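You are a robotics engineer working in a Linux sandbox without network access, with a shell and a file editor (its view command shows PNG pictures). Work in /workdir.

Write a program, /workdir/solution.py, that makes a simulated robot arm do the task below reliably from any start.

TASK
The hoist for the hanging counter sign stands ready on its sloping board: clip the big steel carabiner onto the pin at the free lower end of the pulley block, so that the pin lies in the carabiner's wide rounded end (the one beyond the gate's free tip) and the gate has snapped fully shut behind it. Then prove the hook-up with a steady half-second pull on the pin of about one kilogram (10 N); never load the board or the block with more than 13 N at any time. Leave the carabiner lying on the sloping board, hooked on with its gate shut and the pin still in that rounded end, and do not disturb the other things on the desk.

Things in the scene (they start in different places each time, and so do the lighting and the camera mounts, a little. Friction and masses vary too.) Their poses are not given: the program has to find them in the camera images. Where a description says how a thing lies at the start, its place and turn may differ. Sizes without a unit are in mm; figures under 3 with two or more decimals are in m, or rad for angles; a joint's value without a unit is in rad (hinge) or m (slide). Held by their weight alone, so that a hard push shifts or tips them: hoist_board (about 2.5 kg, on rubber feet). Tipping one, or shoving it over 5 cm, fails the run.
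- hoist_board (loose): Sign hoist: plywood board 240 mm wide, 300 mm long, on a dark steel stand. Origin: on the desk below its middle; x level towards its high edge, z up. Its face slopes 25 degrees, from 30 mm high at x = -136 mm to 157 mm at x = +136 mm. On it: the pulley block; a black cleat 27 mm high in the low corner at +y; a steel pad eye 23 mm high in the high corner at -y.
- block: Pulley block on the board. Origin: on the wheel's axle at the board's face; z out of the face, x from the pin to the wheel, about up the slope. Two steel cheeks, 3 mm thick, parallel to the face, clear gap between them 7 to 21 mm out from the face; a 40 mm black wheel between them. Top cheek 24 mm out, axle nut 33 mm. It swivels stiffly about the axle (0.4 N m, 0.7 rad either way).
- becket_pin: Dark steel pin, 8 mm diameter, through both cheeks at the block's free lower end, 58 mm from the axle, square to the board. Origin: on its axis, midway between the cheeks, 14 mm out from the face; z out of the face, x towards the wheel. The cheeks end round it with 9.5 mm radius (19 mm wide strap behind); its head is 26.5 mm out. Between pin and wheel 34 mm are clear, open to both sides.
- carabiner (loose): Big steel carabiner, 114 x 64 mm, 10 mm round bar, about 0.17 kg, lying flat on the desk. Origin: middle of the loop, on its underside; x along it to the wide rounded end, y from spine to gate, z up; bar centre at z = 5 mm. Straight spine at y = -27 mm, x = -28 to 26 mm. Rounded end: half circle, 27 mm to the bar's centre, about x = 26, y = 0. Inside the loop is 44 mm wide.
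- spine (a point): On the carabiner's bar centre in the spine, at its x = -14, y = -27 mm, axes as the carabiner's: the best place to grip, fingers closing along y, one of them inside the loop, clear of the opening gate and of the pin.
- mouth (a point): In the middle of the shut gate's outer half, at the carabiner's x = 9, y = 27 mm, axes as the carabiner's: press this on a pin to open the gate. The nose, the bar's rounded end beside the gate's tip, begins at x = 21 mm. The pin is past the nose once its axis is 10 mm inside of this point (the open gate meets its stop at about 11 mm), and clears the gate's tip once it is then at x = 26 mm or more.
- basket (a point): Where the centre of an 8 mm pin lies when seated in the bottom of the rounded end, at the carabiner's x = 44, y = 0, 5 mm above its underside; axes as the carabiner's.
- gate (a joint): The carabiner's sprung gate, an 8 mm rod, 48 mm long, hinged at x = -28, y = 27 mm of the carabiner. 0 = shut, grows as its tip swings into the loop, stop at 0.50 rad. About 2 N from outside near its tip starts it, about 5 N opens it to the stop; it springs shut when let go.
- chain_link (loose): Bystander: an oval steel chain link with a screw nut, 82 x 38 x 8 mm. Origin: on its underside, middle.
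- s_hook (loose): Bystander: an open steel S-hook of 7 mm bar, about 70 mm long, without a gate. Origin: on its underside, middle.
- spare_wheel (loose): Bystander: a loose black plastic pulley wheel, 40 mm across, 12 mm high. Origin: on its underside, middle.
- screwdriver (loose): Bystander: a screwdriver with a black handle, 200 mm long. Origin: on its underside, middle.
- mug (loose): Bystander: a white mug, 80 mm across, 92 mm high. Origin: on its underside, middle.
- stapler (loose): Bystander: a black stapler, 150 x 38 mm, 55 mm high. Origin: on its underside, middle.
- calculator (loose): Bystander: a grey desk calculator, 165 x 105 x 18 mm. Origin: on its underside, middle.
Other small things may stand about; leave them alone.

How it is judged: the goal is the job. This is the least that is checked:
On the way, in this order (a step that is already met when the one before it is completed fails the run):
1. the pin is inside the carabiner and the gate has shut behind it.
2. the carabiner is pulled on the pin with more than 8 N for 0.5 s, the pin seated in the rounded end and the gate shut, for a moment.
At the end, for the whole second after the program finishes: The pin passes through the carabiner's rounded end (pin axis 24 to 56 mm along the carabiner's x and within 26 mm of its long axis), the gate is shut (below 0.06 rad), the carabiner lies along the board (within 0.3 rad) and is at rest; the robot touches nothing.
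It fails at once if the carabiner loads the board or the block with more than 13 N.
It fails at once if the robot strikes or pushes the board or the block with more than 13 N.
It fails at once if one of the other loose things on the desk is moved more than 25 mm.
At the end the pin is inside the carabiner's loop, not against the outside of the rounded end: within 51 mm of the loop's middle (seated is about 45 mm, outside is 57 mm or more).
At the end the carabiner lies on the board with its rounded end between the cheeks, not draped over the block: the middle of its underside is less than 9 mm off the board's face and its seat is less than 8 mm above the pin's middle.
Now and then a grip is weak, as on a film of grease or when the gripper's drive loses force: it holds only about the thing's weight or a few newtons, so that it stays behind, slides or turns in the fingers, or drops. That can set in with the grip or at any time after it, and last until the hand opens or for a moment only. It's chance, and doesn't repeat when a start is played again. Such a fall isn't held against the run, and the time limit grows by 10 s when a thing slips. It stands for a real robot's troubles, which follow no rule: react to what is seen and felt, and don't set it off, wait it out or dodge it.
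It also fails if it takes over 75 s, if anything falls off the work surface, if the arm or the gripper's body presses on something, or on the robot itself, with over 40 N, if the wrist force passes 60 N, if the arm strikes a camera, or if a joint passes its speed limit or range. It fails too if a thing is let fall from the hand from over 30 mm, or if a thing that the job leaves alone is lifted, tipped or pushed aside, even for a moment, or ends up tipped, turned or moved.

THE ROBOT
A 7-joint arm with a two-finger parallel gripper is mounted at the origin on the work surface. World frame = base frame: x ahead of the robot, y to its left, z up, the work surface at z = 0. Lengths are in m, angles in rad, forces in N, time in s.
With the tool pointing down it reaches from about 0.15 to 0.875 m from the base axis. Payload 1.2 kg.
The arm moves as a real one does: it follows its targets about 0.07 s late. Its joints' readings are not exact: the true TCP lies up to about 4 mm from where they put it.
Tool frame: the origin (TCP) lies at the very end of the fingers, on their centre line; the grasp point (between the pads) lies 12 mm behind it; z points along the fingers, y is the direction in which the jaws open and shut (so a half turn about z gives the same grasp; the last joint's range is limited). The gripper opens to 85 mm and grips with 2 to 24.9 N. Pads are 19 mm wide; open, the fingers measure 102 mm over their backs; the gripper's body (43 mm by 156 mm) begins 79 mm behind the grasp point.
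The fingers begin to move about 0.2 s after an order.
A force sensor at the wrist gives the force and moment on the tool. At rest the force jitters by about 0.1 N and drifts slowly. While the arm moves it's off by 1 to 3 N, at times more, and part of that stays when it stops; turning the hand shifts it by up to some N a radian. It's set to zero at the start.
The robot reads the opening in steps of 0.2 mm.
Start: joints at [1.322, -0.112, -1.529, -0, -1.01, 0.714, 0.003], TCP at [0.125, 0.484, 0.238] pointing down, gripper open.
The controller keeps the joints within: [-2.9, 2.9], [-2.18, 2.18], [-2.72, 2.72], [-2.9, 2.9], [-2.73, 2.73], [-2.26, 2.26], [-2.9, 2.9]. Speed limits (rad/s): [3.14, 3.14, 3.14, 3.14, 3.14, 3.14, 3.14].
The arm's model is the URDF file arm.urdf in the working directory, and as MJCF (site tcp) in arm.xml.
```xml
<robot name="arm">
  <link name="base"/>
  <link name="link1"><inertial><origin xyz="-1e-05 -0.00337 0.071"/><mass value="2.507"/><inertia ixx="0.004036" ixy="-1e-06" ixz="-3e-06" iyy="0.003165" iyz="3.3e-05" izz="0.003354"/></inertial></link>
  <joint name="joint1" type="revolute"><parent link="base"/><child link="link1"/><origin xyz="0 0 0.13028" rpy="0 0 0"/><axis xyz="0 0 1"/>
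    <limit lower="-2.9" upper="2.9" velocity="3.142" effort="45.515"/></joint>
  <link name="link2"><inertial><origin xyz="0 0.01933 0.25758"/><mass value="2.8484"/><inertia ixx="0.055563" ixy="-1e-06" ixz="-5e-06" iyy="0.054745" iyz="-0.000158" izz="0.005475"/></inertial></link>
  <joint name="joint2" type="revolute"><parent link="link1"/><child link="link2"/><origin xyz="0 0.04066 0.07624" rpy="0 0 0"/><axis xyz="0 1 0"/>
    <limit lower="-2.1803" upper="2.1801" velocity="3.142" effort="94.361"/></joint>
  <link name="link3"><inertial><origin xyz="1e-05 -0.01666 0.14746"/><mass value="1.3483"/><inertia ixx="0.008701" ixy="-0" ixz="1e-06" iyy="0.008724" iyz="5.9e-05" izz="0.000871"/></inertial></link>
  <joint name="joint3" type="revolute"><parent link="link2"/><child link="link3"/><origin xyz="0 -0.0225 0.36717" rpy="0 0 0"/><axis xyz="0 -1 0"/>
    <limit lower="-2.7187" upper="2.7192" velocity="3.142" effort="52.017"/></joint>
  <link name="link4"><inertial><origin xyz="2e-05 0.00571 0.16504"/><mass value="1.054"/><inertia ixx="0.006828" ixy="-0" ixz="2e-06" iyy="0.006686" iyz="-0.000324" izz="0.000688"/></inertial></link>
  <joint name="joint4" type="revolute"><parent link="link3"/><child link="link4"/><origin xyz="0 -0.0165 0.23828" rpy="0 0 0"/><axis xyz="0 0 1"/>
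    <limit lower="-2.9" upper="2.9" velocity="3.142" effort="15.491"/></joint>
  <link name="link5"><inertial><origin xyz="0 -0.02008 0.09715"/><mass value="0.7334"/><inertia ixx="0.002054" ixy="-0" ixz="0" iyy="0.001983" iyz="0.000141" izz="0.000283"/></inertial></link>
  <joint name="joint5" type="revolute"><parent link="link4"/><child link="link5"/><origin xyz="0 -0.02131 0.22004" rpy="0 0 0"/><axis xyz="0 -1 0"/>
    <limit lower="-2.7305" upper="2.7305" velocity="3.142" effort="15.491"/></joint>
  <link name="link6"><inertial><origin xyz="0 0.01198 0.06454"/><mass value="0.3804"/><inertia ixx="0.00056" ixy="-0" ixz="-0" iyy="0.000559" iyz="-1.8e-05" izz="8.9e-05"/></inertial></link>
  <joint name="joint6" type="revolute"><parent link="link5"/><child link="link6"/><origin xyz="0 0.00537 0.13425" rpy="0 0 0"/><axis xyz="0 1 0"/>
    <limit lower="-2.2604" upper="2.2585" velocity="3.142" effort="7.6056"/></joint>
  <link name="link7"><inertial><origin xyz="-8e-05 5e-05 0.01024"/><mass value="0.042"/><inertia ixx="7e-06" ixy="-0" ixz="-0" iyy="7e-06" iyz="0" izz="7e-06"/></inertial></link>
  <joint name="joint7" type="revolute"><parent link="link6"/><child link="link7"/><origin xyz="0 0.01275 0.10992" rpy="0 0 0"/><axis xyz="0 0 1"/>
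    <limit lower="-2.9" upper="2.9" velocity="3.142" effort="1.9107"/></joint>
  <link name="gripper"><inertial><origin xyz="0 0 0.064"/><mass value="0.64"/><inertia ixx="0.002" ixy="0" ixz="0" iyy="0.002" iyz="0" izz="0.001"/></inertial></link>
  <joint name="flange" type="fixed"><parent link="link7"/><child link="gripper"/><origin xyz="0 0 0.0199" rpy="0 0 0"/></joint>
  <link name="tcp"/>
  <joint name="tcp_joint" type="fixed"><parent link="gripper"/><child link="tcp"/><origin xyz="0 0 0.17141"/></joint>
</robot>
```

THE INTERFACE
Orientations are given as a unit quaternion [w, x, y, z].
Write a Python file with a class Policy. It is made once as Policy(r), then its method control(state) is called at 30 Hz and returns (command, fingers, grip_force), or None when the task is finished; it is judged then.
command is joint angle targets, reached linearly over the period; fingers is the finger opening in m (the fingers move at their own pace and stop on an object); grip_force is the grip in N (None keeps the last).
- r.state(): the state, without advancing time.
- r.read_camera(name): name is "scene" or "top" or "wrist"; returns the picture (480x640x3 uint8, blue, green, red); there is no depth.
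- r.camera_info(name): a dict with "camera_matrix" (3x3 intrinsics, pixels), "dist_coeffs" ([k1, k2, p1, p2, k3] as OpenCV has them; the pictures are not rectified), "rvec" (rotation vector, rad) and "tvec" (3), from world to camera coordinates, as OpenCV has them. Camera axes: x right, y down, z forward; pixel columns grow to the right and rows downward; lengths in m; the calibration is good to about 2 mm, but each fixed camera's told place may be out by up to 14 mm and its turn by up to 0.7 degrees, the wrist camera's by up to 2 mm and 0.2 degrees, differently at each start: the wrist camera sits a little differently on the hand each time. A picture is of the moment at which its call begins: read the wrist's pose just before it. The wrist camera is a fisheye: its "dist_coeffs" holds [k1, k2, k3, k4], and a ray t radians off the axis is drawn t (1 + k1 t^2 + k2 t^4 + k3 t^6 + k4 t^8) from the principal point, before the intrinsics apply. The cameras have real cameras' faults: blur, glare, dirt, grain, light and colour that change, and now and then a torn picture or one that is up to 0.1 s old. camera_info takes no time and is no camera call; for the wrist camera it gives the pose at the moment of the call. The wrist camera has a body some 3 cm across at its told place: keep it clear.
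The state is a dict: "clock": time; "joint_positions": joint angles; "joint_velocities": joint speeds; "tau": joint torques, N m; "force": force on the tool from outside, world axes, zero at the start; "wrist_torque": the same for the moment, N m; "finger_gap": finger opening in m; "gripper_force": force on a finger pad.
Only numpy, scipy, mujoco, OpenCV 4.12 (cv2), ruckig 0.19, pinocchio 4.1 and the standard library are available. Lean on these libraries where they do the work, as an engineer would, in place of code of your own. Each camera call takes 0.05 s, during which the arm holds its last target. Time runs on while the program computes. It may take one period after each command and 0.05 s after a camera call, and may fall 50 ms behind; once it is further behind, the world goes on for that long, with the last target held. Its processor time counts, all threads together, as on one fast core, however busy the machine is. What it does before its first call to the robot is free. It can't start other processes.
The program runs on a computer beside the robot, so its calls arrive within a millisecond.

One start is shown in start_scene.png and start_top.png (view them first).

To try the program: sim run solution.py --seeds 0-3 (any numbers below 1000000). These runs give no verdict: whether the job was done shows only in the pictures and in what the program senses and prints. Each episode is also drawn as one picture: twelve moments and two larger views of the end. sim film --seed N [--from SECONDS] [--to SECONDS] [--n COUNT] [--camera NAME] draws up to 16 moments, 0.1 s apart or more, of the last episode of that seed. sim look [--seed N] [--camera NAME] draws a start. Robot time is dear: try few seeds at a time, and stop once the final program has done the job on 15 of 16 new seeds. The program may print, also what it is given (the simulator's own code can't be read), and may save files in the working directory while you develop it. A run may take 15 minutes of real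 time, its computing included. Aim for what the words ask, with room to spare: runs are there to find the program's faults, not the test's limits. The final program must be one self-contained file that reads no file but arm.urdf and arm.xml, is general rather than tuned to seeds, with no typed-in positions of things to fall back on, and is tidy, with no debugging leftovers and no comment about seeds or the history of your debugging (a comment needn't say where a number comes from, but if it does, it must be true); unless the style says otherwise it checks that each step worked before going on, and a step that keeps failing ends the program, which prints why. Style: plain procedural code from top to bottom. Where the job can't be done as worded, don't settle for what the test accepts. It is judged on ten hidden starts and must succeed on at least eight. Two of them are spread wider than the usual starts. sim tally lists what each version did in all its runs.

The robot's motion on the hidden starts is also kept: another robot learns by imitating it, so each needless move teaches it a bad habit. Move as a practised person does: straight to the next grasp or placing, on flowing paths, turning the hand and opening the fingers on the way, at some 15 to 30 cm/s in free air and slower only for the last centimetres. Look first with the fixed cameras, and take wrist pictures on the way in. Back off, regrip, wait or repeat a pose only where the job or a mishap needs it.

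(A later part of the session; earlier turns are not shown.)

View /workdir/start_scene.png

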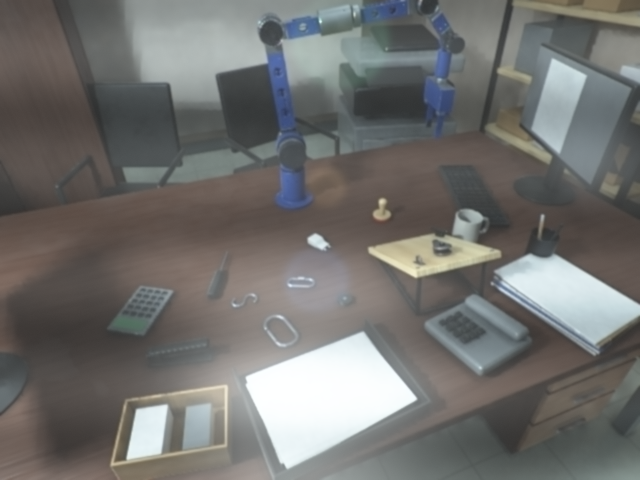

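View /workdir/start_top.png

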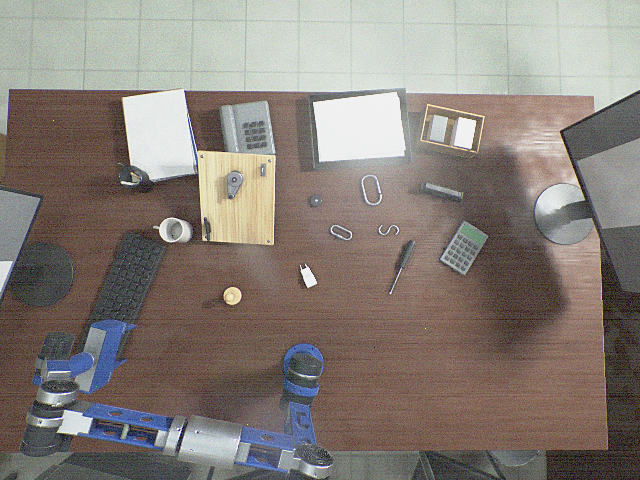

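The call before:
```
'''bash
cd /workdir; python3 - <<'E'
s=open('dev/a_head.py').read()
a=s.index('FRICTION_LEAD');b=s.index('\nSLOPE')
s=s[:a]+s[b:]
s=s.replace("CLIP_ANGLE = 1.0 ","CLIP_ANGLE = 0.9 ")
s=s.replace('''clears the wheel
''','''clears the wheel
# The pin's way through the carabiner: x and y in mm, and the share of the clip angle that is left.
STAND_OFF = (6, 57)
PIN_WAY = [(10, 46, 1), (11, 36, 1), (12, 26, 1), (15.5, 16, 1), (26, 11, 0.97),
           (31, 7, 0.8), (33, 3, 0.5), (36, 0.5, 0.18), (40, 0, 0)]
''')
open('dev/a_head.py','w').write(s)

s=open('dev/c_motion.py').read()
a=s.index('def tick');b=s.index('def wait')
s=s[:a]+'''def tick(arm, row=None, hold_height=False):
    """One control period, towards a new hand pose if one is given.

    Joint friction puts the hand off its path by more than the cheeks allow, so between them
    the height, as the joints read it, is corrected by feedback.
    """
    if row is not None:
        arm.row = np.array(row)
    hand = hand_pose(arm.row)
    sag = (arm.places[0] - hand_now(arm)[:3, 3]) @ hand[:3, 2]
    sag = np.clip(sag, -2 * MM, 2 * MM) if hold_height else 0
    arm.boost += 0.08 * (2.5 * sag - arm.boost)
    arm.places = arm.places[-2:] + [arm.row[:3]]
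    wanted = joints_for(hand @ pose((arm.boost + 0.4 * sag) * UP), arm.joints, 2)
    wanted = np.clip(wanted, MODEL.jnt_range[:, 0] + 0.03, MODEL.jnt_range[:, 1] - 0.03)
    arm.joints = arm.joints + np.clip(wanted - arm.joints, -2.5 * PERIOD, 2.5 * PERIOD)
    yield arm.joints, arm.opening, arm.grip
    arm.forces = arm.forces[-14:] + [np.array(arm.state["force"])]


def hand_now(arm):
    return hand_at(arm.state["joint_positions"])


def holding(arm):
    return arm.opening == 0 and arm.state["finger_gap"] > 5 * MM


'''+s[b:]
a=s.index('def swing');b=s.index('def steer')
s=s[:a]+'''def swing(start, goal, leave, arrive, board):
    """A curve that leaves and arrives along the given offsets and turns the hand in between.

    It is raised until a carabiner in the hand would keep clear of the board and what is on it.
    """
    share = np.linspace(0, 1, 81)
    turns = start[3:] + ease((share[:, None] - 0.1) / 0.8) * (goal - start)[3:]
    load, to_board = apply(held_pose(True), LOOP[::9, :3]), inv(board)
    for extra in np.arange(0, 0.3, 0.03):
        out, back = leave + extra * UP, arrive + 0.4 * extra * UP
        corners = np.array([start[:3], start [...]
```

```text
seed 18: ran (42.99 s, 0.84 s of it while the program computed)
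  peaks (forces smoothed over 0.04 s; joint_speed as a share of its limit): {'wrist_N': 5.56, 'joint_speed': 0.29}
  printed:
    [0.00] data/r16615568.pkl
    [0.00] top board [498.  150.   93.5] [ -6.3 -25.    0. ] [0.9]
    [0.00] top car [ 609. -210.    5.] [179.4   0.    0. ] [0.89]
    [3.12] board [498.7 143.3  99.9] [ -7.4 -24.9   0.4] [0.61]
    [3.12]    pin [507.4 144.5 119.3] [-14.3 -24.7   3.3] [0.55]
    [3.12] lying [ 606.1 -217.9    5.3] [177.4   0.   -0. ] [ 0.92  0.88  0.35  0.01 -0.01  0.04]
    [3.70] lying [ 607.8 -215.8    6.6] [176.1  -0.   -0. ] [ 0.79  0.64  0.51  0.03  0.05 -0.05]
    [5.72] held [14.5 26.3  4. ] [ 0.2 -0.3 -0. ] [0.41]
    [5.72] held [14.9 26.9  4.3] [ 0.2 -0.4 -0.1] [0.28]
    [5.87] held [14.9 26.2  4. ] [ 0.1  0.  -0.1] [0.59]
    [7.78] held [15.2 27.1  4.7] [0.2 0.  0.7] [0.76]
    [7.78] board [494.4 144.6  94.5] [ -6.9 -25.   -0.2] [0.84]
    [7.78]    pin [504.4 145.8 114.5] [-10.7 -25.    1.4] [0.89]
    [7.87] The carabiner bumped into something on its way.
    [13.67] wrist [ 606. -216.    5.] [171.9   0.    0. ] [0.74]
    [13.67] wrist [514.4 220.7 107. ] [117.7  15.  -20.3] [0.32]
    [13.91] lying [ 607.3 -214.8    7. ] [176.7  -0.    0. ] [0.78 0.5  0.15 0.01 0.03 0.06]
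    [14.29] lying [ 607.3 -214.8    7.2] [176.3  -0.    0. ] [ 0.77  0.5   0.11 -0.01  0.   -0.03]
    [16.31] held [-12.6  25.8   3.9] [-179.9    0.4  179.9] [0.21]
    [16.31] held [-14.2  26.8   4.2] [-180.     0.2  179.9] [0.12]
    [16.39] The carabiner slipped in the fingers.
    [17.99] wrist [ 603. -210.    5.] [171.9   0.    0. ] [0.85]
    [17.99] wrist [544.1  60.  130.3] [140.2  21.5 -13.1] [0.17]
    [18.22] board [492.5 127.7  92.2] [ -7. -25.   0.] [0.61]
    [18.22]    pin [508.  155.2 113.3] [-12.4 -24.9   2.3] [0.49]
    [18.22] lying [ 604.6 -210.4    7.4] [175.3  -0.    0. ] [ 0.87  0.72  0.65  0.03  0.02 -0.05]
    [18.73] lying [ 604.7 -210.     8.5] [176.2  -0.   -0. ] [ 0.81  0.63  0.75 -0.01 -0.   -0.03]
    [20.75] held [14.8 26.1  3.8] [-0.  -0.1 -0.7] [0.41]
    [20.75] held [15.  26.8  4.4] [ 0.3 -0.4  0.3] [0.27]
    [20.90] held [15.  26.1  4. ] [0.1 0.1 0.1] [0.53]
    [22.82] held [15.3 27.2  4.6] [ 0.1 -0.5  1.1] [0.76]
    [22.82] board [494.4 144.2  94.4] [ -7. -25.   0.] [0.9]
    [22.82]    pin [504.7 146.5 114.5] [-11.6 -24.9   2. ] [0.85]
    [23.37] The carabiner bumped into something on its way.
    [29.80] wrist [ 603. -210.    5.] [171.9   0.    0. ] [0.75]
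    [29.80] wrist [514.4 220.4 107.1] [117.6  14.8 -20.4] [0.4]
    [30.03] lying [ 604.4 -209.1    6.5] [176.1  -0.    0. ] [0.76 0.46 0.22 0.01 0.02 0.05]
    [30.42] lying [ 604.6 -209.     8.2] [176.8  -0.    0. ] [ 0.77  0.5   0.19  0.    0.01 -0.01]
    [31.67] wrist [ 603. -210.    5.] [179.4   0.    0. ] [0.75]
    [31.67] wrist [542.2 156.5 123.6] [117.6  14.8 -20.4] [0.3]
    [31.91] lying [ 604.1 -209.1    7. ] [176.5  -0.    0. ] [ 0.78  0.56  0.5   0.04 -0.02 -0.  ]
    [34.23] held [14.  26.   3.9] [-0.1  0.6 -0.6] [0.48]
    [36.11] held [14.4 27.1  4.7] [0.2 0.5 0.6] [0.78]
    [36.11] board [494.  144.5  94.7] [ -6.8 -25.   -0. ] [0.71]
    [36.11]    pin [505.1 145.8 115.2] [-11.2 -24.9   1.8] [0.68]
    [36.19] The carabiner bumped into something on its way.
    [41.69] Stopped: the carabiner was not hooked on and proved in 5 tries.
seed 23: ran (41.77 s, 0.82 s of it while the program computed)
  peaks (forces smoothed over 0.04 s; joint_speed as a share of its limit): {'wrist_N': 4.51, 'joint_speed': 0.36}
  printed:
    [0.00] data/r16615557.pkl
    [0.00] top board [540.  168.   93.5] [  8.6 -25.    0. ] [0.98]
    [0.00] top car [459. -30.   5.] [-158.3    0.     0. ] [0.92]
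    [2.27] board [534.6 176.1  96.2] [  8.1 -25.    0.2] [0.95]
    [2.27]    pin [543.9 193.3 117.2] [-10.7 -23.8   8. ] [0.65]
    [2.27] lying [457.4 -22.6   5. ] [-157.5   -0.    -0. ] [ 0.78  0.89  0.37  0.    0.   -0.  ]
    [2.85] lying [457.7 -19.5   6.3] [-157.3   -0.    -0. ] [ 0.81  0.99  0.67 -0.01  0.01  0.  ]
    [4.83] held [14.  27.5  4.2] [-0.3  0.6 -0.8] [0.89]
    [6.18] held [14.8 28.1  4.7] [-0.4  1.2 -0.4] [0.19]
    [6.18] held [17.8 27.2  4.6] [-0.   0.3  0.1] [0.12]
    [6.18] board [533.5 183.2  95.2] [ 11.5 -25.1  -0.3] [0.89]
    [6.18]    pin [539.7 203.  115.2] [ -8.7 -23.8   8.2] [0.84]
    [6.27] The carabiner bumped into something on its way.
    [11.33] wrist [456. -21.   5.] [-158.3    0.     0. ] [0.79]
    [11.33] wrist [630.3 224.4 151. ] [-93.3   6.5  24.3] [0.14]
    [11.54] lying [458.  -18.7   6.6] [-157.2   -0.     0. ] [0.81 0.87 0.28 0.   0.01 0.04]
    [13.72] held [14.5 27.6  4.1] [-0.2  0.3 -1.2] [0.92]
    [14.94] held [15.1 28.   4.8] [-0.3  0.8  0.2] [0.24]
    [14.94] held [18.7 27.3  4.7] [-0.   0.5  0. ] [0.12]
    [14.94] board [533.9 176.8  96.6] [  8.5 -25.    0. ] [0.89]
    [14.94]    pin [542.1 195.7 117.2] [-13.6 -23.4   9.2] [0.7]
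    [15.09] held [15.3 28.   4.8] [-0.2  0.7  0. ] [0.23]
    [15.09] held [18.4 27.7  4.8] [-0.1  0.7 -0. ] [0.1]
    [15.09] The carabiner slipped in the fingers.
    [20.44] wrist [456. -21.   5.] [-158.3    0.     0. ] [0.78]
    [20.44] wrist [634.1 222.1 153.7] [-82.6   0.6  25. ] [0.13]
    [20.68] lying [457.7 -18.    6.7] [-156.9   -0.     0. ] [ 0.79  0.86  0.24  0.    0.01 -0.  ]
    [22.87] held [14.6 26.1  2.9] [-0.7  1.8 -4.7] [0.85]
    [24.18] held [14.8 26.8  4.2] [ 0.1 -0.2 -0.4] [0.18]
    [24.18] held [11.4 27.1  4.3] [-0.  -0.1  0. ] [0.08]
    [24.18] board [534.1 177.1  96.1] [  8.7 -25.   -0.1] [0.91]
    [24.18]    pin [542.5 195.4 116.6] [-12.  -23.6   8.5] [0.81]
    [24.27] The carabiner bumped into something on its way.
    [29.30] wrist [456. -18.   5.] [-158.3    0.     0. ] [0.82]
    [29.30] wrist [474.9  77.   69.5] [-163.8   24.8    3.3] [0.17]
    [29.50] lying [457.  -17.4   6.2] [-157.2   -0.   180. ] [ 0.76  0.89 -0.01  0.05  0.06  0.  ]
    [30.75] wrist [456. -18.   5.] [-158.3    0.     0. ] [0.95]
    [30.75] wrist [435.2 247.   63. ] [-172.    25.    -0.2] [0.15]
    [31.00] board [535.6 178.1  94.5] [  8.5 -25.    0.1] [0.83]
    [31.00]    pin [544.2 197.7 115.3] [-11.  -23.7   8.2] [0.81]
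    [31.00] lying [457.2 -16.9   7.1] [-157.1   -0.     0. ] [ 0.96  1.    0.62  0.01 -0.01 -0.02]
    [31.52] lying [457.1 -17.3   7. ] [-157.3    0.     0. ] [ 0.83  0.89 -0.04  0.   -0.   -0.  ]
    [33.50] held [14.6 27.6  4.2] [-0.1  0.1 -1. ] [0.92]
    [34.85] held [15.4 28.1  4.7] [-0.3  0.5  0. ] [0.24]
    [34.85] held [12.5 28.7  5. ] [-0.4  0.8  0.3] [0.07]
    [34.85] board [534.  177.1  96. ] [  8.7 -25.   -0.1] [0.97]
    [34.85]    pin [542.5 195.4 116.6] [-11.8 -23.6   8.4] [0.78]
    [34.93] The carabiner bumped into something on its way.
    [40.47] Stopped: the carabiner was not hooked on and proved in 5 tries.
seed 28: ran (71.64 s, 0.69 s of it while the program computed)
  peaks (forces smoothed over 0.04 s; joint_speed as a share of its limit): {'wrist_N': 5.14, 'joint_speed': 0.86}
  printed:
    [0.00] data/r16615560.pkl
    [0.00] top board [498.  126.   93.5] [ -6.9 -25.    0. ] [0.98]
    [0.00] top car [ 453. -144.    5.] [-173.2    0.     0. ] [0.88]
    [2.57] board [504.1 117.2  94.1] [ -8.5 -25.   -0.4] [0.88]
    [2.57]    pin [512.9  99.2 115. ] [  8.6 -23.9  -7.6] [0.76]
    [2.57] lying [ 456.4 -157.2    3.8] [-176.4   -0.    -0. ] [ 0.9   0.9   0.42  0.03  0.01 -0.05]
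    [3.15] lying [ 456.6 -155.4    4.7] [-176.4   -0.    -0. ] [ 0.72  0.71  0.61  0.01 -0.01 -0.  ]
    [5.13] held [13.9 23.6  2. ] [-0.1  0.2 -3.9] [0.57]
    [6.55] held [13.3 24.8  3.1] [ 0.5 -1.4 -1.6] [0.53]
    [6.55] board [502.2 117.1  93.3] [ -7.6 -25.   -0.3] [0.76]
    [6.55]    pin [510.8  99.  114. ] [  8.5 -24.   -7.1] [0.76]
    [7.50] board [503.5 114.3  92.1] [ -8.1 -25.    0.2] [0.82]
    [7.50]    pin [512.2  97.6 112.6] [  8.3 -24.1  -6.6] [0.64]
    [7.50] held [13.2 23.9  2.2] [-0.3  0.2 -3.5] [0.43]
    [7.72] board [503.5 114.4  92.1] [ -8.1 -25.    0.2] [0.83]
    [7.72]    pin [512.4  97.7 112.7] [  7.9 -24.2  -6.5] [0.66]
    [7.72] held [13.8 24.5  2.5] [-0.4  0.5 -3.9] [0.4]
    [7.93] board [503.5 114.3  92. ] [ -8.  -25.    0.2] [0.84]
    [7.93]    pin [476.9  93.9  96.4] [  8.7 -24.1  -6.8] [0.4]
    [7.93] held [13.9 23.8  2.4] [-0.4  0.8 -3.4] [0.43]
    [8.15] board [503.5 114.3  91.9] [ -8.  -25.    0.2] [0.8]
    [8.15]    pin [469.  101.2  92.2] [-27.6 -23.6   8.3] [0.35]
    [8.15] held [13.1 23.8  2.1] [-0.4  0.5 -3.9] [0.57]
    [8.15] The pin or the carabiner is not seen where it should be.
    [13.67] wrist [ 459. -153.    5.] [179.4   0.    0. ] [0.73]
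    [13.67] wrist [455.  235.4  71.2] [124.2  17.5 -18.1] [0.2]
    [13.88] lying [ 456.8 -153.4    4.3] [-176.7    0.    -0. ] [ 0.75  0.68  0.17 -0.01  0.01 -0.02]
    [16.07] held [13.9 25.   3.5] [ 0.2  0.1 -0.9] [0.66]
    [17.28] held [13.3 24.8  3.2] [ 0.2 -0.5 -0.8] [0.26]
    [17.28] held [14.3 25.6  3.7] [ 0.2 -0.3 -0.4] [0.34]
    [17.28] board [502.  117.7  93.3] [ -7.4 -25.   -0.1] [0.75]
    [17.28]    pin [510.9  99.8 113.9] [  8.5 -24.2  -6.7] [0.69]
    [17.43] held [13.6 25.5  3.7] [ 0.3 -0.8 -0.1] [0.52]
    [18.38] board [503.5 114.2  92. ] [ -8.  -25.    0.3] [0.83]
    [18.38]    pin [470.7 100.9  93.1] [-25.  -23.9   7.4] [0.47]
    [18.38] held [13.8 25.3  3.4] [-0.   0.1 -0.9] [0.71]
    [24.17] held [12.8 24.8  3.4] [ 0.2  0.  -0.5] [0.66]
    [24.17] gate 1.3877787807814457e-17
    [25.45] pull 0.0 0.014072938383230546 [ 0.11952691 -0.46550685  0.05670046]
    [25.45] The carabiner did not hold the pull.
    [27.38] lying [432.7 138.2  68.9] [-32.9 -26.3  10.9] [-0.01  0.04  0.    0.    0.01 -0.  ]
    [27.57] lying [437.4 108.3  74.1] [-46.2 -23.3  16.5] [-0.    0.07 -0.18  0.03  0.26 -0.04]
    [27.75] lying [420.8 139.1  62.6] [-47.3 -23.   16.9] [-0.01  0.05  0.02  0.04  0.01  0.  ]
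    [28.00] wrist [306. 132.   5.] [164.5   0.    0. ] [0.84]
    [28.00] wrist [573.2 222.5 125.5] [-99.    0.8  25. ] [0.1]
    [28.20] board [503.7 113.7  92.1] [ -8.1 -25.    0. ] [1.]
    [28.20]    pin [484.7 127.8  97.8] [-39.8 -21.6  12.9] [0.]
    [28.20] lying [302.5 132.9   3.5] [-13.9   0.    0. ] [ 0.82  0.52  0.4   0.03  0.   -0.02]
    [29.42] lying [302.6 131.2   4.3] [-14.3  -0.   -0. ] [ 0.86  0.75  0.65 -0.    0.   -0.02]
    [31.40] held [13.8 25.3  3.1] [-0.2 -0.  -1.7] [0.56]
    [32.88] held [14.2 25.4  3.7] [ 0.5 -0.6 -0.1] [0.79]
    [32.88] board [503.1 114.8  91.8] [ -8.1 -25.    0.1] [0.86]
    [32.88]    pin [512.4  97.9 112.7] [  8.6 -24.1  -6.9] [0.87]
    [33.60] board [503.4 116.4  93.4] [ -8.  -25.   -1.3] [0.77]
    [33.60]    pin [467.3  99.8  93.8] [-25.4 -24.3   6. ] [0.45]
    [33.60] held [14.8 25.4  3.5] [-0.2  0.3 -0.9] [0.64]
    [39.55] held [14.2 25.4  3.1] [-0.3  0.3 -1.9] [0.69]
    [39.55] gate 1.3877787807814457e-17
    [40.83] pull 0.0 0.014077445500772572 [-0.11398948  0.11575698  0.17520652]
    [40.83] The carabiner did not hold the pull.
    [42.77] lying [423.4 133.3  66.2] [-24.5 -27.8   5.6] [-0.01  0.03  0.   -0.01 -0.    0.01]
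    [42.95] lying [423.7 104.7  69.7] [-22.8 -28.    4.8] [-0.01  0.06 -0.01  0.   -0.01 -0.  ]
    [43.13] lying [445.8  95.8  82.4] [-49.1 -23.4  16.4] [-0.01  0.03 -0.01  0.03 -0.06 -0.04]
    [43.38] wrist [312. 138.   5.] [157.   0.   0.] [0.81]
    [43.38] wrist [574.8 227.7 123.9] [ 88.3   4.3 -24.6] [0.1]
    [43.61] board [503.9 113.6  92.2] [ -8.2 -25.    0.1] [0.98]
    [43.61]    pin [489.9 125.8 100.4] [-47.1 -19.9  15.5] [0.]
    [43.61] lying [309.5 139.9   4.2] [-22.8  -0.   -0. ] [ 0.82  0.48  0.27  0.02 -0.01 -0.02]
    [45.19] board [503.4 112.7  92.5] [ -8. -25.   0.] [0.54]
    [45.19]    pin [455.9  68.2  89. ] [-50.9 -18.8  16.7] [0.]
    [45.19] lying [308.8 138.6   4.2] [-23.3  -0.   -0. ] [ 0.8   0.65  0.25 -0.02  0.01 -0.02]
    [45.38] lying [309.  138.7   4.1] [-24.1  -0.   -0. ] [ 0.77  0.46  0.32 -0.01  0.01 -0.02]
    [45.56] lying [308.3 138.8   5.2] [-23.2  -0.   -0. ] [0.61 0.39 0.08 0.01 0.01 0.03]
    [47.41] held [13.5 25.1  3.1] [ 0.  -0.4 -1.6] [0.49]
    [49.09] held [14.2 25.1  3.7] [ 0.3 -0.2  0.2] [0.77]
    [49.09] board [506.1 138.2  91.9] [ -8.1 -25.    0. ] [0.45]
    [49.09]    pin [512.3  98.1 112.8] [  9.5 -24.   -7.3] [0.73]
    [49.81] board [503.5 114.5  92.3] [ -8.1 -25.    0. ] [0.82]
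    [49.81]    pin [468.2  99.8  92.4] [-28.3 -23.6   8.4] [0.39]
    [49.81] held [14.1 25.   3.7] [0.  0.3 0.3] [0.65]
    [55.86] held [13.8 25.2  3.4] [-0.2  0.2 -0.7] [0.66]
    [55.86] gate 1.3877787807814457e-17
    [57.14] pull 0.0 0.014097059430581324 [ 0.29002961  0.08203559 -0.19851265]
    [57.14] The carabiner did not hold the pull.
    [59.08] lying [396.3 116.1  51.3] [ -8.6 -28.3  -0.8] [-0.01  0.08  0.01 -0.02  0.   -0.  ]
    [59.26] lying [422.2 131.8  63.5] [ -7.1 -28.2  -1.6] [-0.01  0.06 -0.    0.   -0.   -0.  ]
    [59.44] lying [395.7 116.1  51. ] [ -9.3 -28.3  -0.5] [-0.01  0.09  0.   -0.02 -0.   -0.  ]
    [59.69] wrist [306. 135.   5.] [171.9   0.    0. ] [0.82]
    [59.69] wrist [438.  196.5  64.4] [-172.4   24.2    6.5] [0.08]
    [59.89] board [503.9 113.8  91.9] [ -8.1 -25.    0. ] [0.99]
    [59.89]    pin [488.4 124.   99.5] [-42.7 -21.   13.9] [0.]
    [59.89] lying [302.1 137.2   3.7] [-8.2 -0.  -0. ] [ 0.86  0.45  0.42  0.   -0.    0.01]
    [61.01] board [503.2 112.4  91.4] [ -7.7 -25.    1. ] [0.61]
    [61.01]    pin [456.3  67.3  87. ] [-50.4 -18.2  17.4] [0.]
    [61.01] lying [302.6 135.8   4. ] [-7.7 -0.  -0. ] [ 0.92  0.85  0.46 -0.    0.   -0.01]
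    [61.19] lying [302.3 135.7   4.3] [-8.3 -0.  -0. ] [ 0.89  0.78  0.6  -0.01  0.01 -0.  ]
    [63.17] held [13.8 24.9  3.3] [ 0.  -0.2 -0.8] [0.52]
    [64.12] held [14.3 25.4  3.6] [-0.1 -0.1 -0.4] [0.92]
    [64.12] board [503.3 114.4  91.4] [ -8.1 -25.   -0. ] [0.75]
    [64.12]    pin [472.9 107.3  93.2] [-48.4 -19.6  15.9] [0.46]
    [64.91] board [545.5 131.5  89.1] [ -8.6 -25.    0.2] [0.23]
    [64.91]    pin [553.  105.8 109.6] [-20.3 -24.5   5.1] [0.35]
    [64.91] held [14.  24.9  3.7] [ 0.3 -0.6  0.4] [0.76]
    [65.12] board [544.9 135.4  89.1] [ -9.1 -25.    0.5] [0.24]
    [65.12]    pin [543.   98.7 106.1] [ -3.2 -24.9  -2. ] [0.33]
    [65.12] held [13.6 24.9  3.9] [ 0.5 -0.4  0.5] [0.82]
    [65.34] board [545.6 131.1  88.8] [ -8.9 -25.    0.3] [0.28]
    [65.34]    pin [543.6  79.5 106.7] [  4.3 -24.5  -5.2] [0.15]
    [65.34] held [13.5 24.9  3.7] [0.2 0.1 0.3] [0.73]
    [65.56] board [542.2 129.9  89.4] [ -8.3 -25.    0.1] [0.26]
    [65.56]    pin [538.8  81.4 106.5] [  4.7 -24.5  -5.3] [0.21]
    [65.56] held [14.  25.1  3.8] [ 0.4 -1.   0.9] [0.77]
    [65.56] The pin or the carabiner is not seen where it should be.
    [70.34] Stopped: the carabiner was not hooked on and proved in 5 tries.
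seed 29: ran (50.95 s, 0.73 s of it while the program computed)
  peaks (forces smoothed over 0.04 s; joint_speed as a share of its limit): {'wrist_N': 5.05, 'joint_speed': 0.29}
  printed:
    [0.00] data/r16615567.pkl
    [0.00] top board [510.  192.   93.5] [ -6.3 -25.    0. ] [0.99]
    [0.00] top car [ 423. -246.    5.] [-135.9    0.     0. ] [0.84]
    [2.77] board [513.6 189.5  94.6] [ -6.2 -25.   -0. ] [0.77]
    [2.77]    pin [524.4 179.2 115.6] [ 11.5 -23.9  -7.4] [0.81]
    [2.77] lying [ 421.8 -249.4    4.2] [-133.6   -0.    -0. ] [ 0.64  0.97  0.62  0.02  0.01 -0.  ]
    [3.32] lying [ 422.1 -247.4    5.2] [-133.1   -0.    -0. ] [0.74 0.87 0.72 0.02 0.01 0.  ]
    [5.33] held [14.2 26.4  4.2] [ 0.5 -0.7  0.3] [0.65]
    [6.88] held [13.8 26.3  4.3] [0.3 0.3 0.2] [0.74]
    [6.88] board [513.6 196.5  94.5] [ -5.5 -25.   -0.2] [0.74]
    [6.88]    pin [523.2 181.  115.2] [ 10.4 -24.1  -6.9] [0.86]
    [6.97] The carabiner bumped into something on its way.
    [12.33] wrist [ 423. -246.    5.] [-135.9    0.     0. ] [0.71]
    [12.33] wrist [564.4 215.8 124.9] [-124.2   12.4   21.9] [0.29]
    [12.54] lying [ 421.9 -246.1    4.9] [-133.4    0.     0. ] [0.77 0.84 0.23 0.01 0.01 0.1 ]
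    [14.72] held [14.5 25.3  2.8] [-0.3  0.2 -3.2] [0.52]
    [16.27] held [14.6 25.2  3. ] [-0.1  0.2 -2.4] [0.65]
    [16.27] board [513.3 196.6  94.6] [ -5.3 -25.   -0. ] [0.7]
    [16.27]    pin [523.6 180.2 115.5] [ 10.6 -24.1  -6.7] [0.64]
    [16.36] The carabiner bumped into something on its way.
    [21.73] wrist [ 420. -246.    5.] [-135.9    0.     0. ] [0.7]
    [21.73] wrist [610.  268.9 144. ] [119.2  14.8 -20.3] [0.23]
    [21.95] lying [ 421.3 -245.4    5.6] [-134.6    0.     0. ] [ 0.76  0.75  0.1   0.   -0.01 -0.  ]
    [24.13] held [14.3 26.8  4.2] [ 0.   0.5 -0.4] [0.63]
    [25.68] held [14.2 26.6  4.1] [-0.4  1.1 -0.5] [0.6]
    [25.68] board [513.7 196.4  94.7] [ -5.8 -25.   -0.9] [0.74]
    [25.68]    pin [523.4 179.1 115.8] [ 12.2 -23.6  -8.4] [0.77]
    [25.77] The carabiner bumped into something on its way.
    [31.13] wrist [ 420. -246.    5.] [-135.9    0.     0. ] [0.75]
    [31.13] wrist [594.1 308.9 132.2] [-110.9    5.9   24.3] [0.35]
    [31.34] lying [ 420.4 -245.5    4. ] [-133.2    0.     0. ] [0.8  0.8  0.36 0.03 0.01 0.08]
    [33.52] held [13.7 26.5  4. ] [-0.2  0.7 -0.4] [0.56]
    [35.04] held [13.3 26.7  4.2] [ 0.  -0.2  0.1] [0.66]
    [35.04] board [513.3 195.8  95.2] [ -5.9 -25.   -1.2] [0.62]
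    [35.04]    pin [522.9 178.9 116.3] [ 13.1 -23.4  -9. ] [0.63]
    [35.12] The carabiner bumped into something on its way.
    [40.49] wrist [ 420. -246.    5.] [-128.5    0.     0. ] [0.75]
    [40.49] wrist [505.6 202.8  98.9] [ 83.7   1.  -25. ] [0.17]
    [40.70] lying [ 420.4 -244.5    5.2] [-132.9    0.     0. ] [0.76 0.83 0.25 0.04 0.01 0.  ]
    [42.88] held [14.7 26.4  3.7] [-0.  -0.5 -0.9] [0.57]
    [44.40] held [13.9 26.5  4. ] [ 0.1  0.  -0.4] [0.73]
    [44.40] board [513.5 195.9  94.7] [ -5.8 -25.    0. ] [0.82]
    [44.40]    pin [523.4 180.4 115.4] [ 10.2 -24.1  -6.6] [0.79]
    [44.48] The carabiner bumped into something on its way.
    [49.65] Stopped: the carabiner was not hooked on and proved in 5 tries.
seed 35: ran (49.47 s, 0.78 s of it while the program computed)
  peaks (forces smoothed over 0.04 s; joint_speed as a share of its limit): {'wrist_N': 4.9, 'joint_speed': 0.31}
  printed:
    [0.00] data/r16728759.pkl
    [0.00] top board [474.  138.   93.5] [  2.3 -25.   -0. ] [0.98]
    [0.00] top car [ 441. -213.    5.] [-150.8    0.     0. ] [0.93]
    [2.70] board [471.4 138.3  93.4] [  2.2 -25.    0.1] [0.9]
    [2.70]    pin [481.5 136.8 113.5] [  7.2 -24.9  -2. ] [0.61]
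    [2.70] lying [ 437.7 -210.4    3.9] [-149.8   -0.    -0. ] [ 0.86  1.    0.41  0.   -0.01 -0.01]
    [3.28] lying [ 438.5 -209.7    3.5] [-150.2    0.    -0. ] [ 0.81  0.95  0.5   0.01  0.   -0.01]
    [5.30] held [13.7 26.4  3.5] [ 0.2 -1.1 -2. ] [0.86]
    [6.68] held [13.9 26.1  3.5] [-0.3  0.4 -1.8] [0.8]
    [6.68] board [472.1 139.7  92.8] [  2.8 -25.   -0.2] [0.81]
    [6.68]    pin [481.5 138.2 112.6] [  4.  -24.9  -0.7] [0.74]
    [6.77] The carabiner bumped into something on its way.
    [12.03] wrist [ 438. -210.    5.] [-150.8    0.     0. ] [0.83]
    [12.03] wrist [431.4  17.5  79.3] [165.8  24.   -6.9] [0.19]
    [12.28] lying [ 438.6 -208.6    3.8] [-149.5    0.    -0. ] [0.8  0.86 0.2  0.   0.   0.05]
    [14.46] held [14.1 26.2  3.7] [-0.1  0.1 -1.1] [0.86]
    [15.81] held [14.3 26.2  3.5] [-0.3  0.4 -1.9] [0.78]
    [15.81] board [471.8 140.3  93. ] [  3.3 -24.9  -0.1] [0.77]
    [15.81]    pin [480.7 139.6 112.6] [  2.5 -24.9   0.2] [0.8]
    [15.89] The carabiner bumped into something on its way.
    [21.16] wrist [ 438. -207.    5.] [-150.8    0.     0. ] [0.84]
    [21.16] wrist [524.2 173.4 125.9] [-169.2   24.7    3.3] [0.31]
    [21.38] lying [ 438.1 -207.8    3.5] [-149.1    0.     0. ] [0.84 0.85 0.08 0.01 0.   0.01]
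    [23.56] held [13.9 25.9  3.6] [-0.2  0.2 -1. ] [0.83]
    [24.91] held [14.7 26.1  3.4] [-0.4  0.3 -1.9] [0.74]
    [24.91] board [471.7 140.1  93. ] [  3.3 -24.9   0.1] [0.78]
    [24.91]    pin [480.9 139.4 112.7] [  4.4 -24.9  -0.4] [0.8]
    [24.99] The carabiner bumped into something on its way.
    [30.29] wrist [ 438. -207.    5.] [-150.8    0.     0. ] [0.84]
    [30.29] wrist [518.6 172.9 123.4] [-169.2   24.8    3.1] [0.21]
    [30.52] lying [ 437.6 -207.2    3.6] [-148.8    0.    -0. ] [0.85 0.85 0.15 0.   0.01 0.  ]
    [32.71] held [13.8 26.3  3.6] [-0.1  0.2 -1.7] [0.78]
    [34.06] held [14.1 26.   3.5] [-0.3  0.7 -2. ] [0.82]
    [34.06] board [471.7 142.   93.5] [  3.7 -24.9  -1.3] [0.69]
    [34.06]    pin [481.  137.3 113.3] [  4.3 -24.9  -1.6] [0.53]
    [34.14] The carabiner bumped into something on its way.
    [39.34] wrist [ 438. -207.    5.] [-150.8    0.     0. ] [0.81]
    [39.34] wrist [524.  175.6 125.8] [-177.    25.     1.1] [0.23]
    [39.55] lying [ 437.1 -206.4    3.7] [-148.5   -0.    -0. ] [0.81 0.84 0.16 0.01 0.   0.  ]
    [41.73] held [14.  26.1  3.6] [-0.1  0.3 -1.6] [0.89]
    [43.08] held [14.2 25.9  3.3] [-0.4  0.5 -2. ] [0.71]
    [43.08] board [471.9 140.2  93.4] [  2.7 -24.9  -0.7] [0.78]
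    [43.08]    pin [481.3 137.4 113.2] [  6.6 -24.8  -2.3] [0.8]
    [43.17] The carabiner bumped into something on its way.
    [48.17] Stopped: the carabiner was not hooked on and proved in 5 tries.
seed 45: ran (19.62 s, 0.18 s of it while the program computed)
  peaks (forces smoothed over 0.04 s; joint_speed as a share of its limit): {'wrist_N': 9.64, 'joint_speed': 0.32}
  printed:
    [0.00] data/r16743935.pkl
    [0.00] top board [564.  204.   93.5] [  4. -25.   0.] [0.91]
    [0.00] top car [ 405. -411.    5.] [-165.7    0.     0. ] [0.86]
    [3.30] board [552.8 198.7  96. ] [  3.1 -24.9   1.6] [0.63]
    [3.30]    pin [561.1 198.8 115.3] [  9.7 -25.   -1.1] [0.7]
    [3.30] lying [ 392.8 -400.7    4.1] [-167.7    0.    -0. ] [ 0.88  0.98  0.37 -0.   -0.01 -0.02]
    [3.88] lying [ 392.9 -398.8    5.1] [-167.7    0.    -0. ] [ 0.75  0.92  0.48 -0.02 -0.01 -0.01]
    [5.90] held [14.8 26.   3.4] [-0.1 -0.  -2.1] [0.86]
    [8.12] held [15.1 25.8  3.7] [-0.1 -0.4  0.1] [0.81]
    [8.12] board [550.6 215.5  94. ] [  3.7 -24.9  -0.2] [0.79]
    [8.12]    pin [561.3 204.  114.1] [ 17.8 -24.2  -6. ] [0.75]
    [8.90] board [551.4 216.2  93.5] [  3.6 -25.    0.1] [0.83]
    [8.90]    pin [562.3 204.7 113.7] [ 15.2 -24.5  -4.8] [0.69]
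    [8.90] held [15.  26.2  3.7] [-0.   0.1 -0.9] [0.73]
    [12.58] held [15.2 25.4  3.5] [-0.   1.  -1.2] [0.85]
    [12.58] gate 1.3877787807814457e-17
    [15.33] pull 0.7333333333333333 0.0039363198077191205 [9.30558291 2.11798158 3.00268249]
    [18.27] lying [527.1 199.8  89.2] [  9.6 -28.3  -2.5] [ 0.75  0.9   0.3  -0.01  0.01  0.02]
    [18.27] pin in car [42.9 -1.3  4.7] [5.2 3.4 0.3] [0.]
    [18.27] Done: the carabiner is hooked on, proved and lying on the board.
seed 18 drawn, picture: /workdir/pics/film_16_18.png
seed 23 drawn, picture: /workdir/pics/film_16_23.png
seed 28 drawn, picture: /workdir/pics/film_16_28.png
seed 29 drawn, picture: /workdir/pics/film_16_29.png
seed 35 drawn, picture: /workdir/pics/film_16_35.png
seed 45 drawn, picture: /workdir/pics/film_16_45.png
6 run

real	3m57.982s
user	0m0.035s
sys	0m0.014s
```

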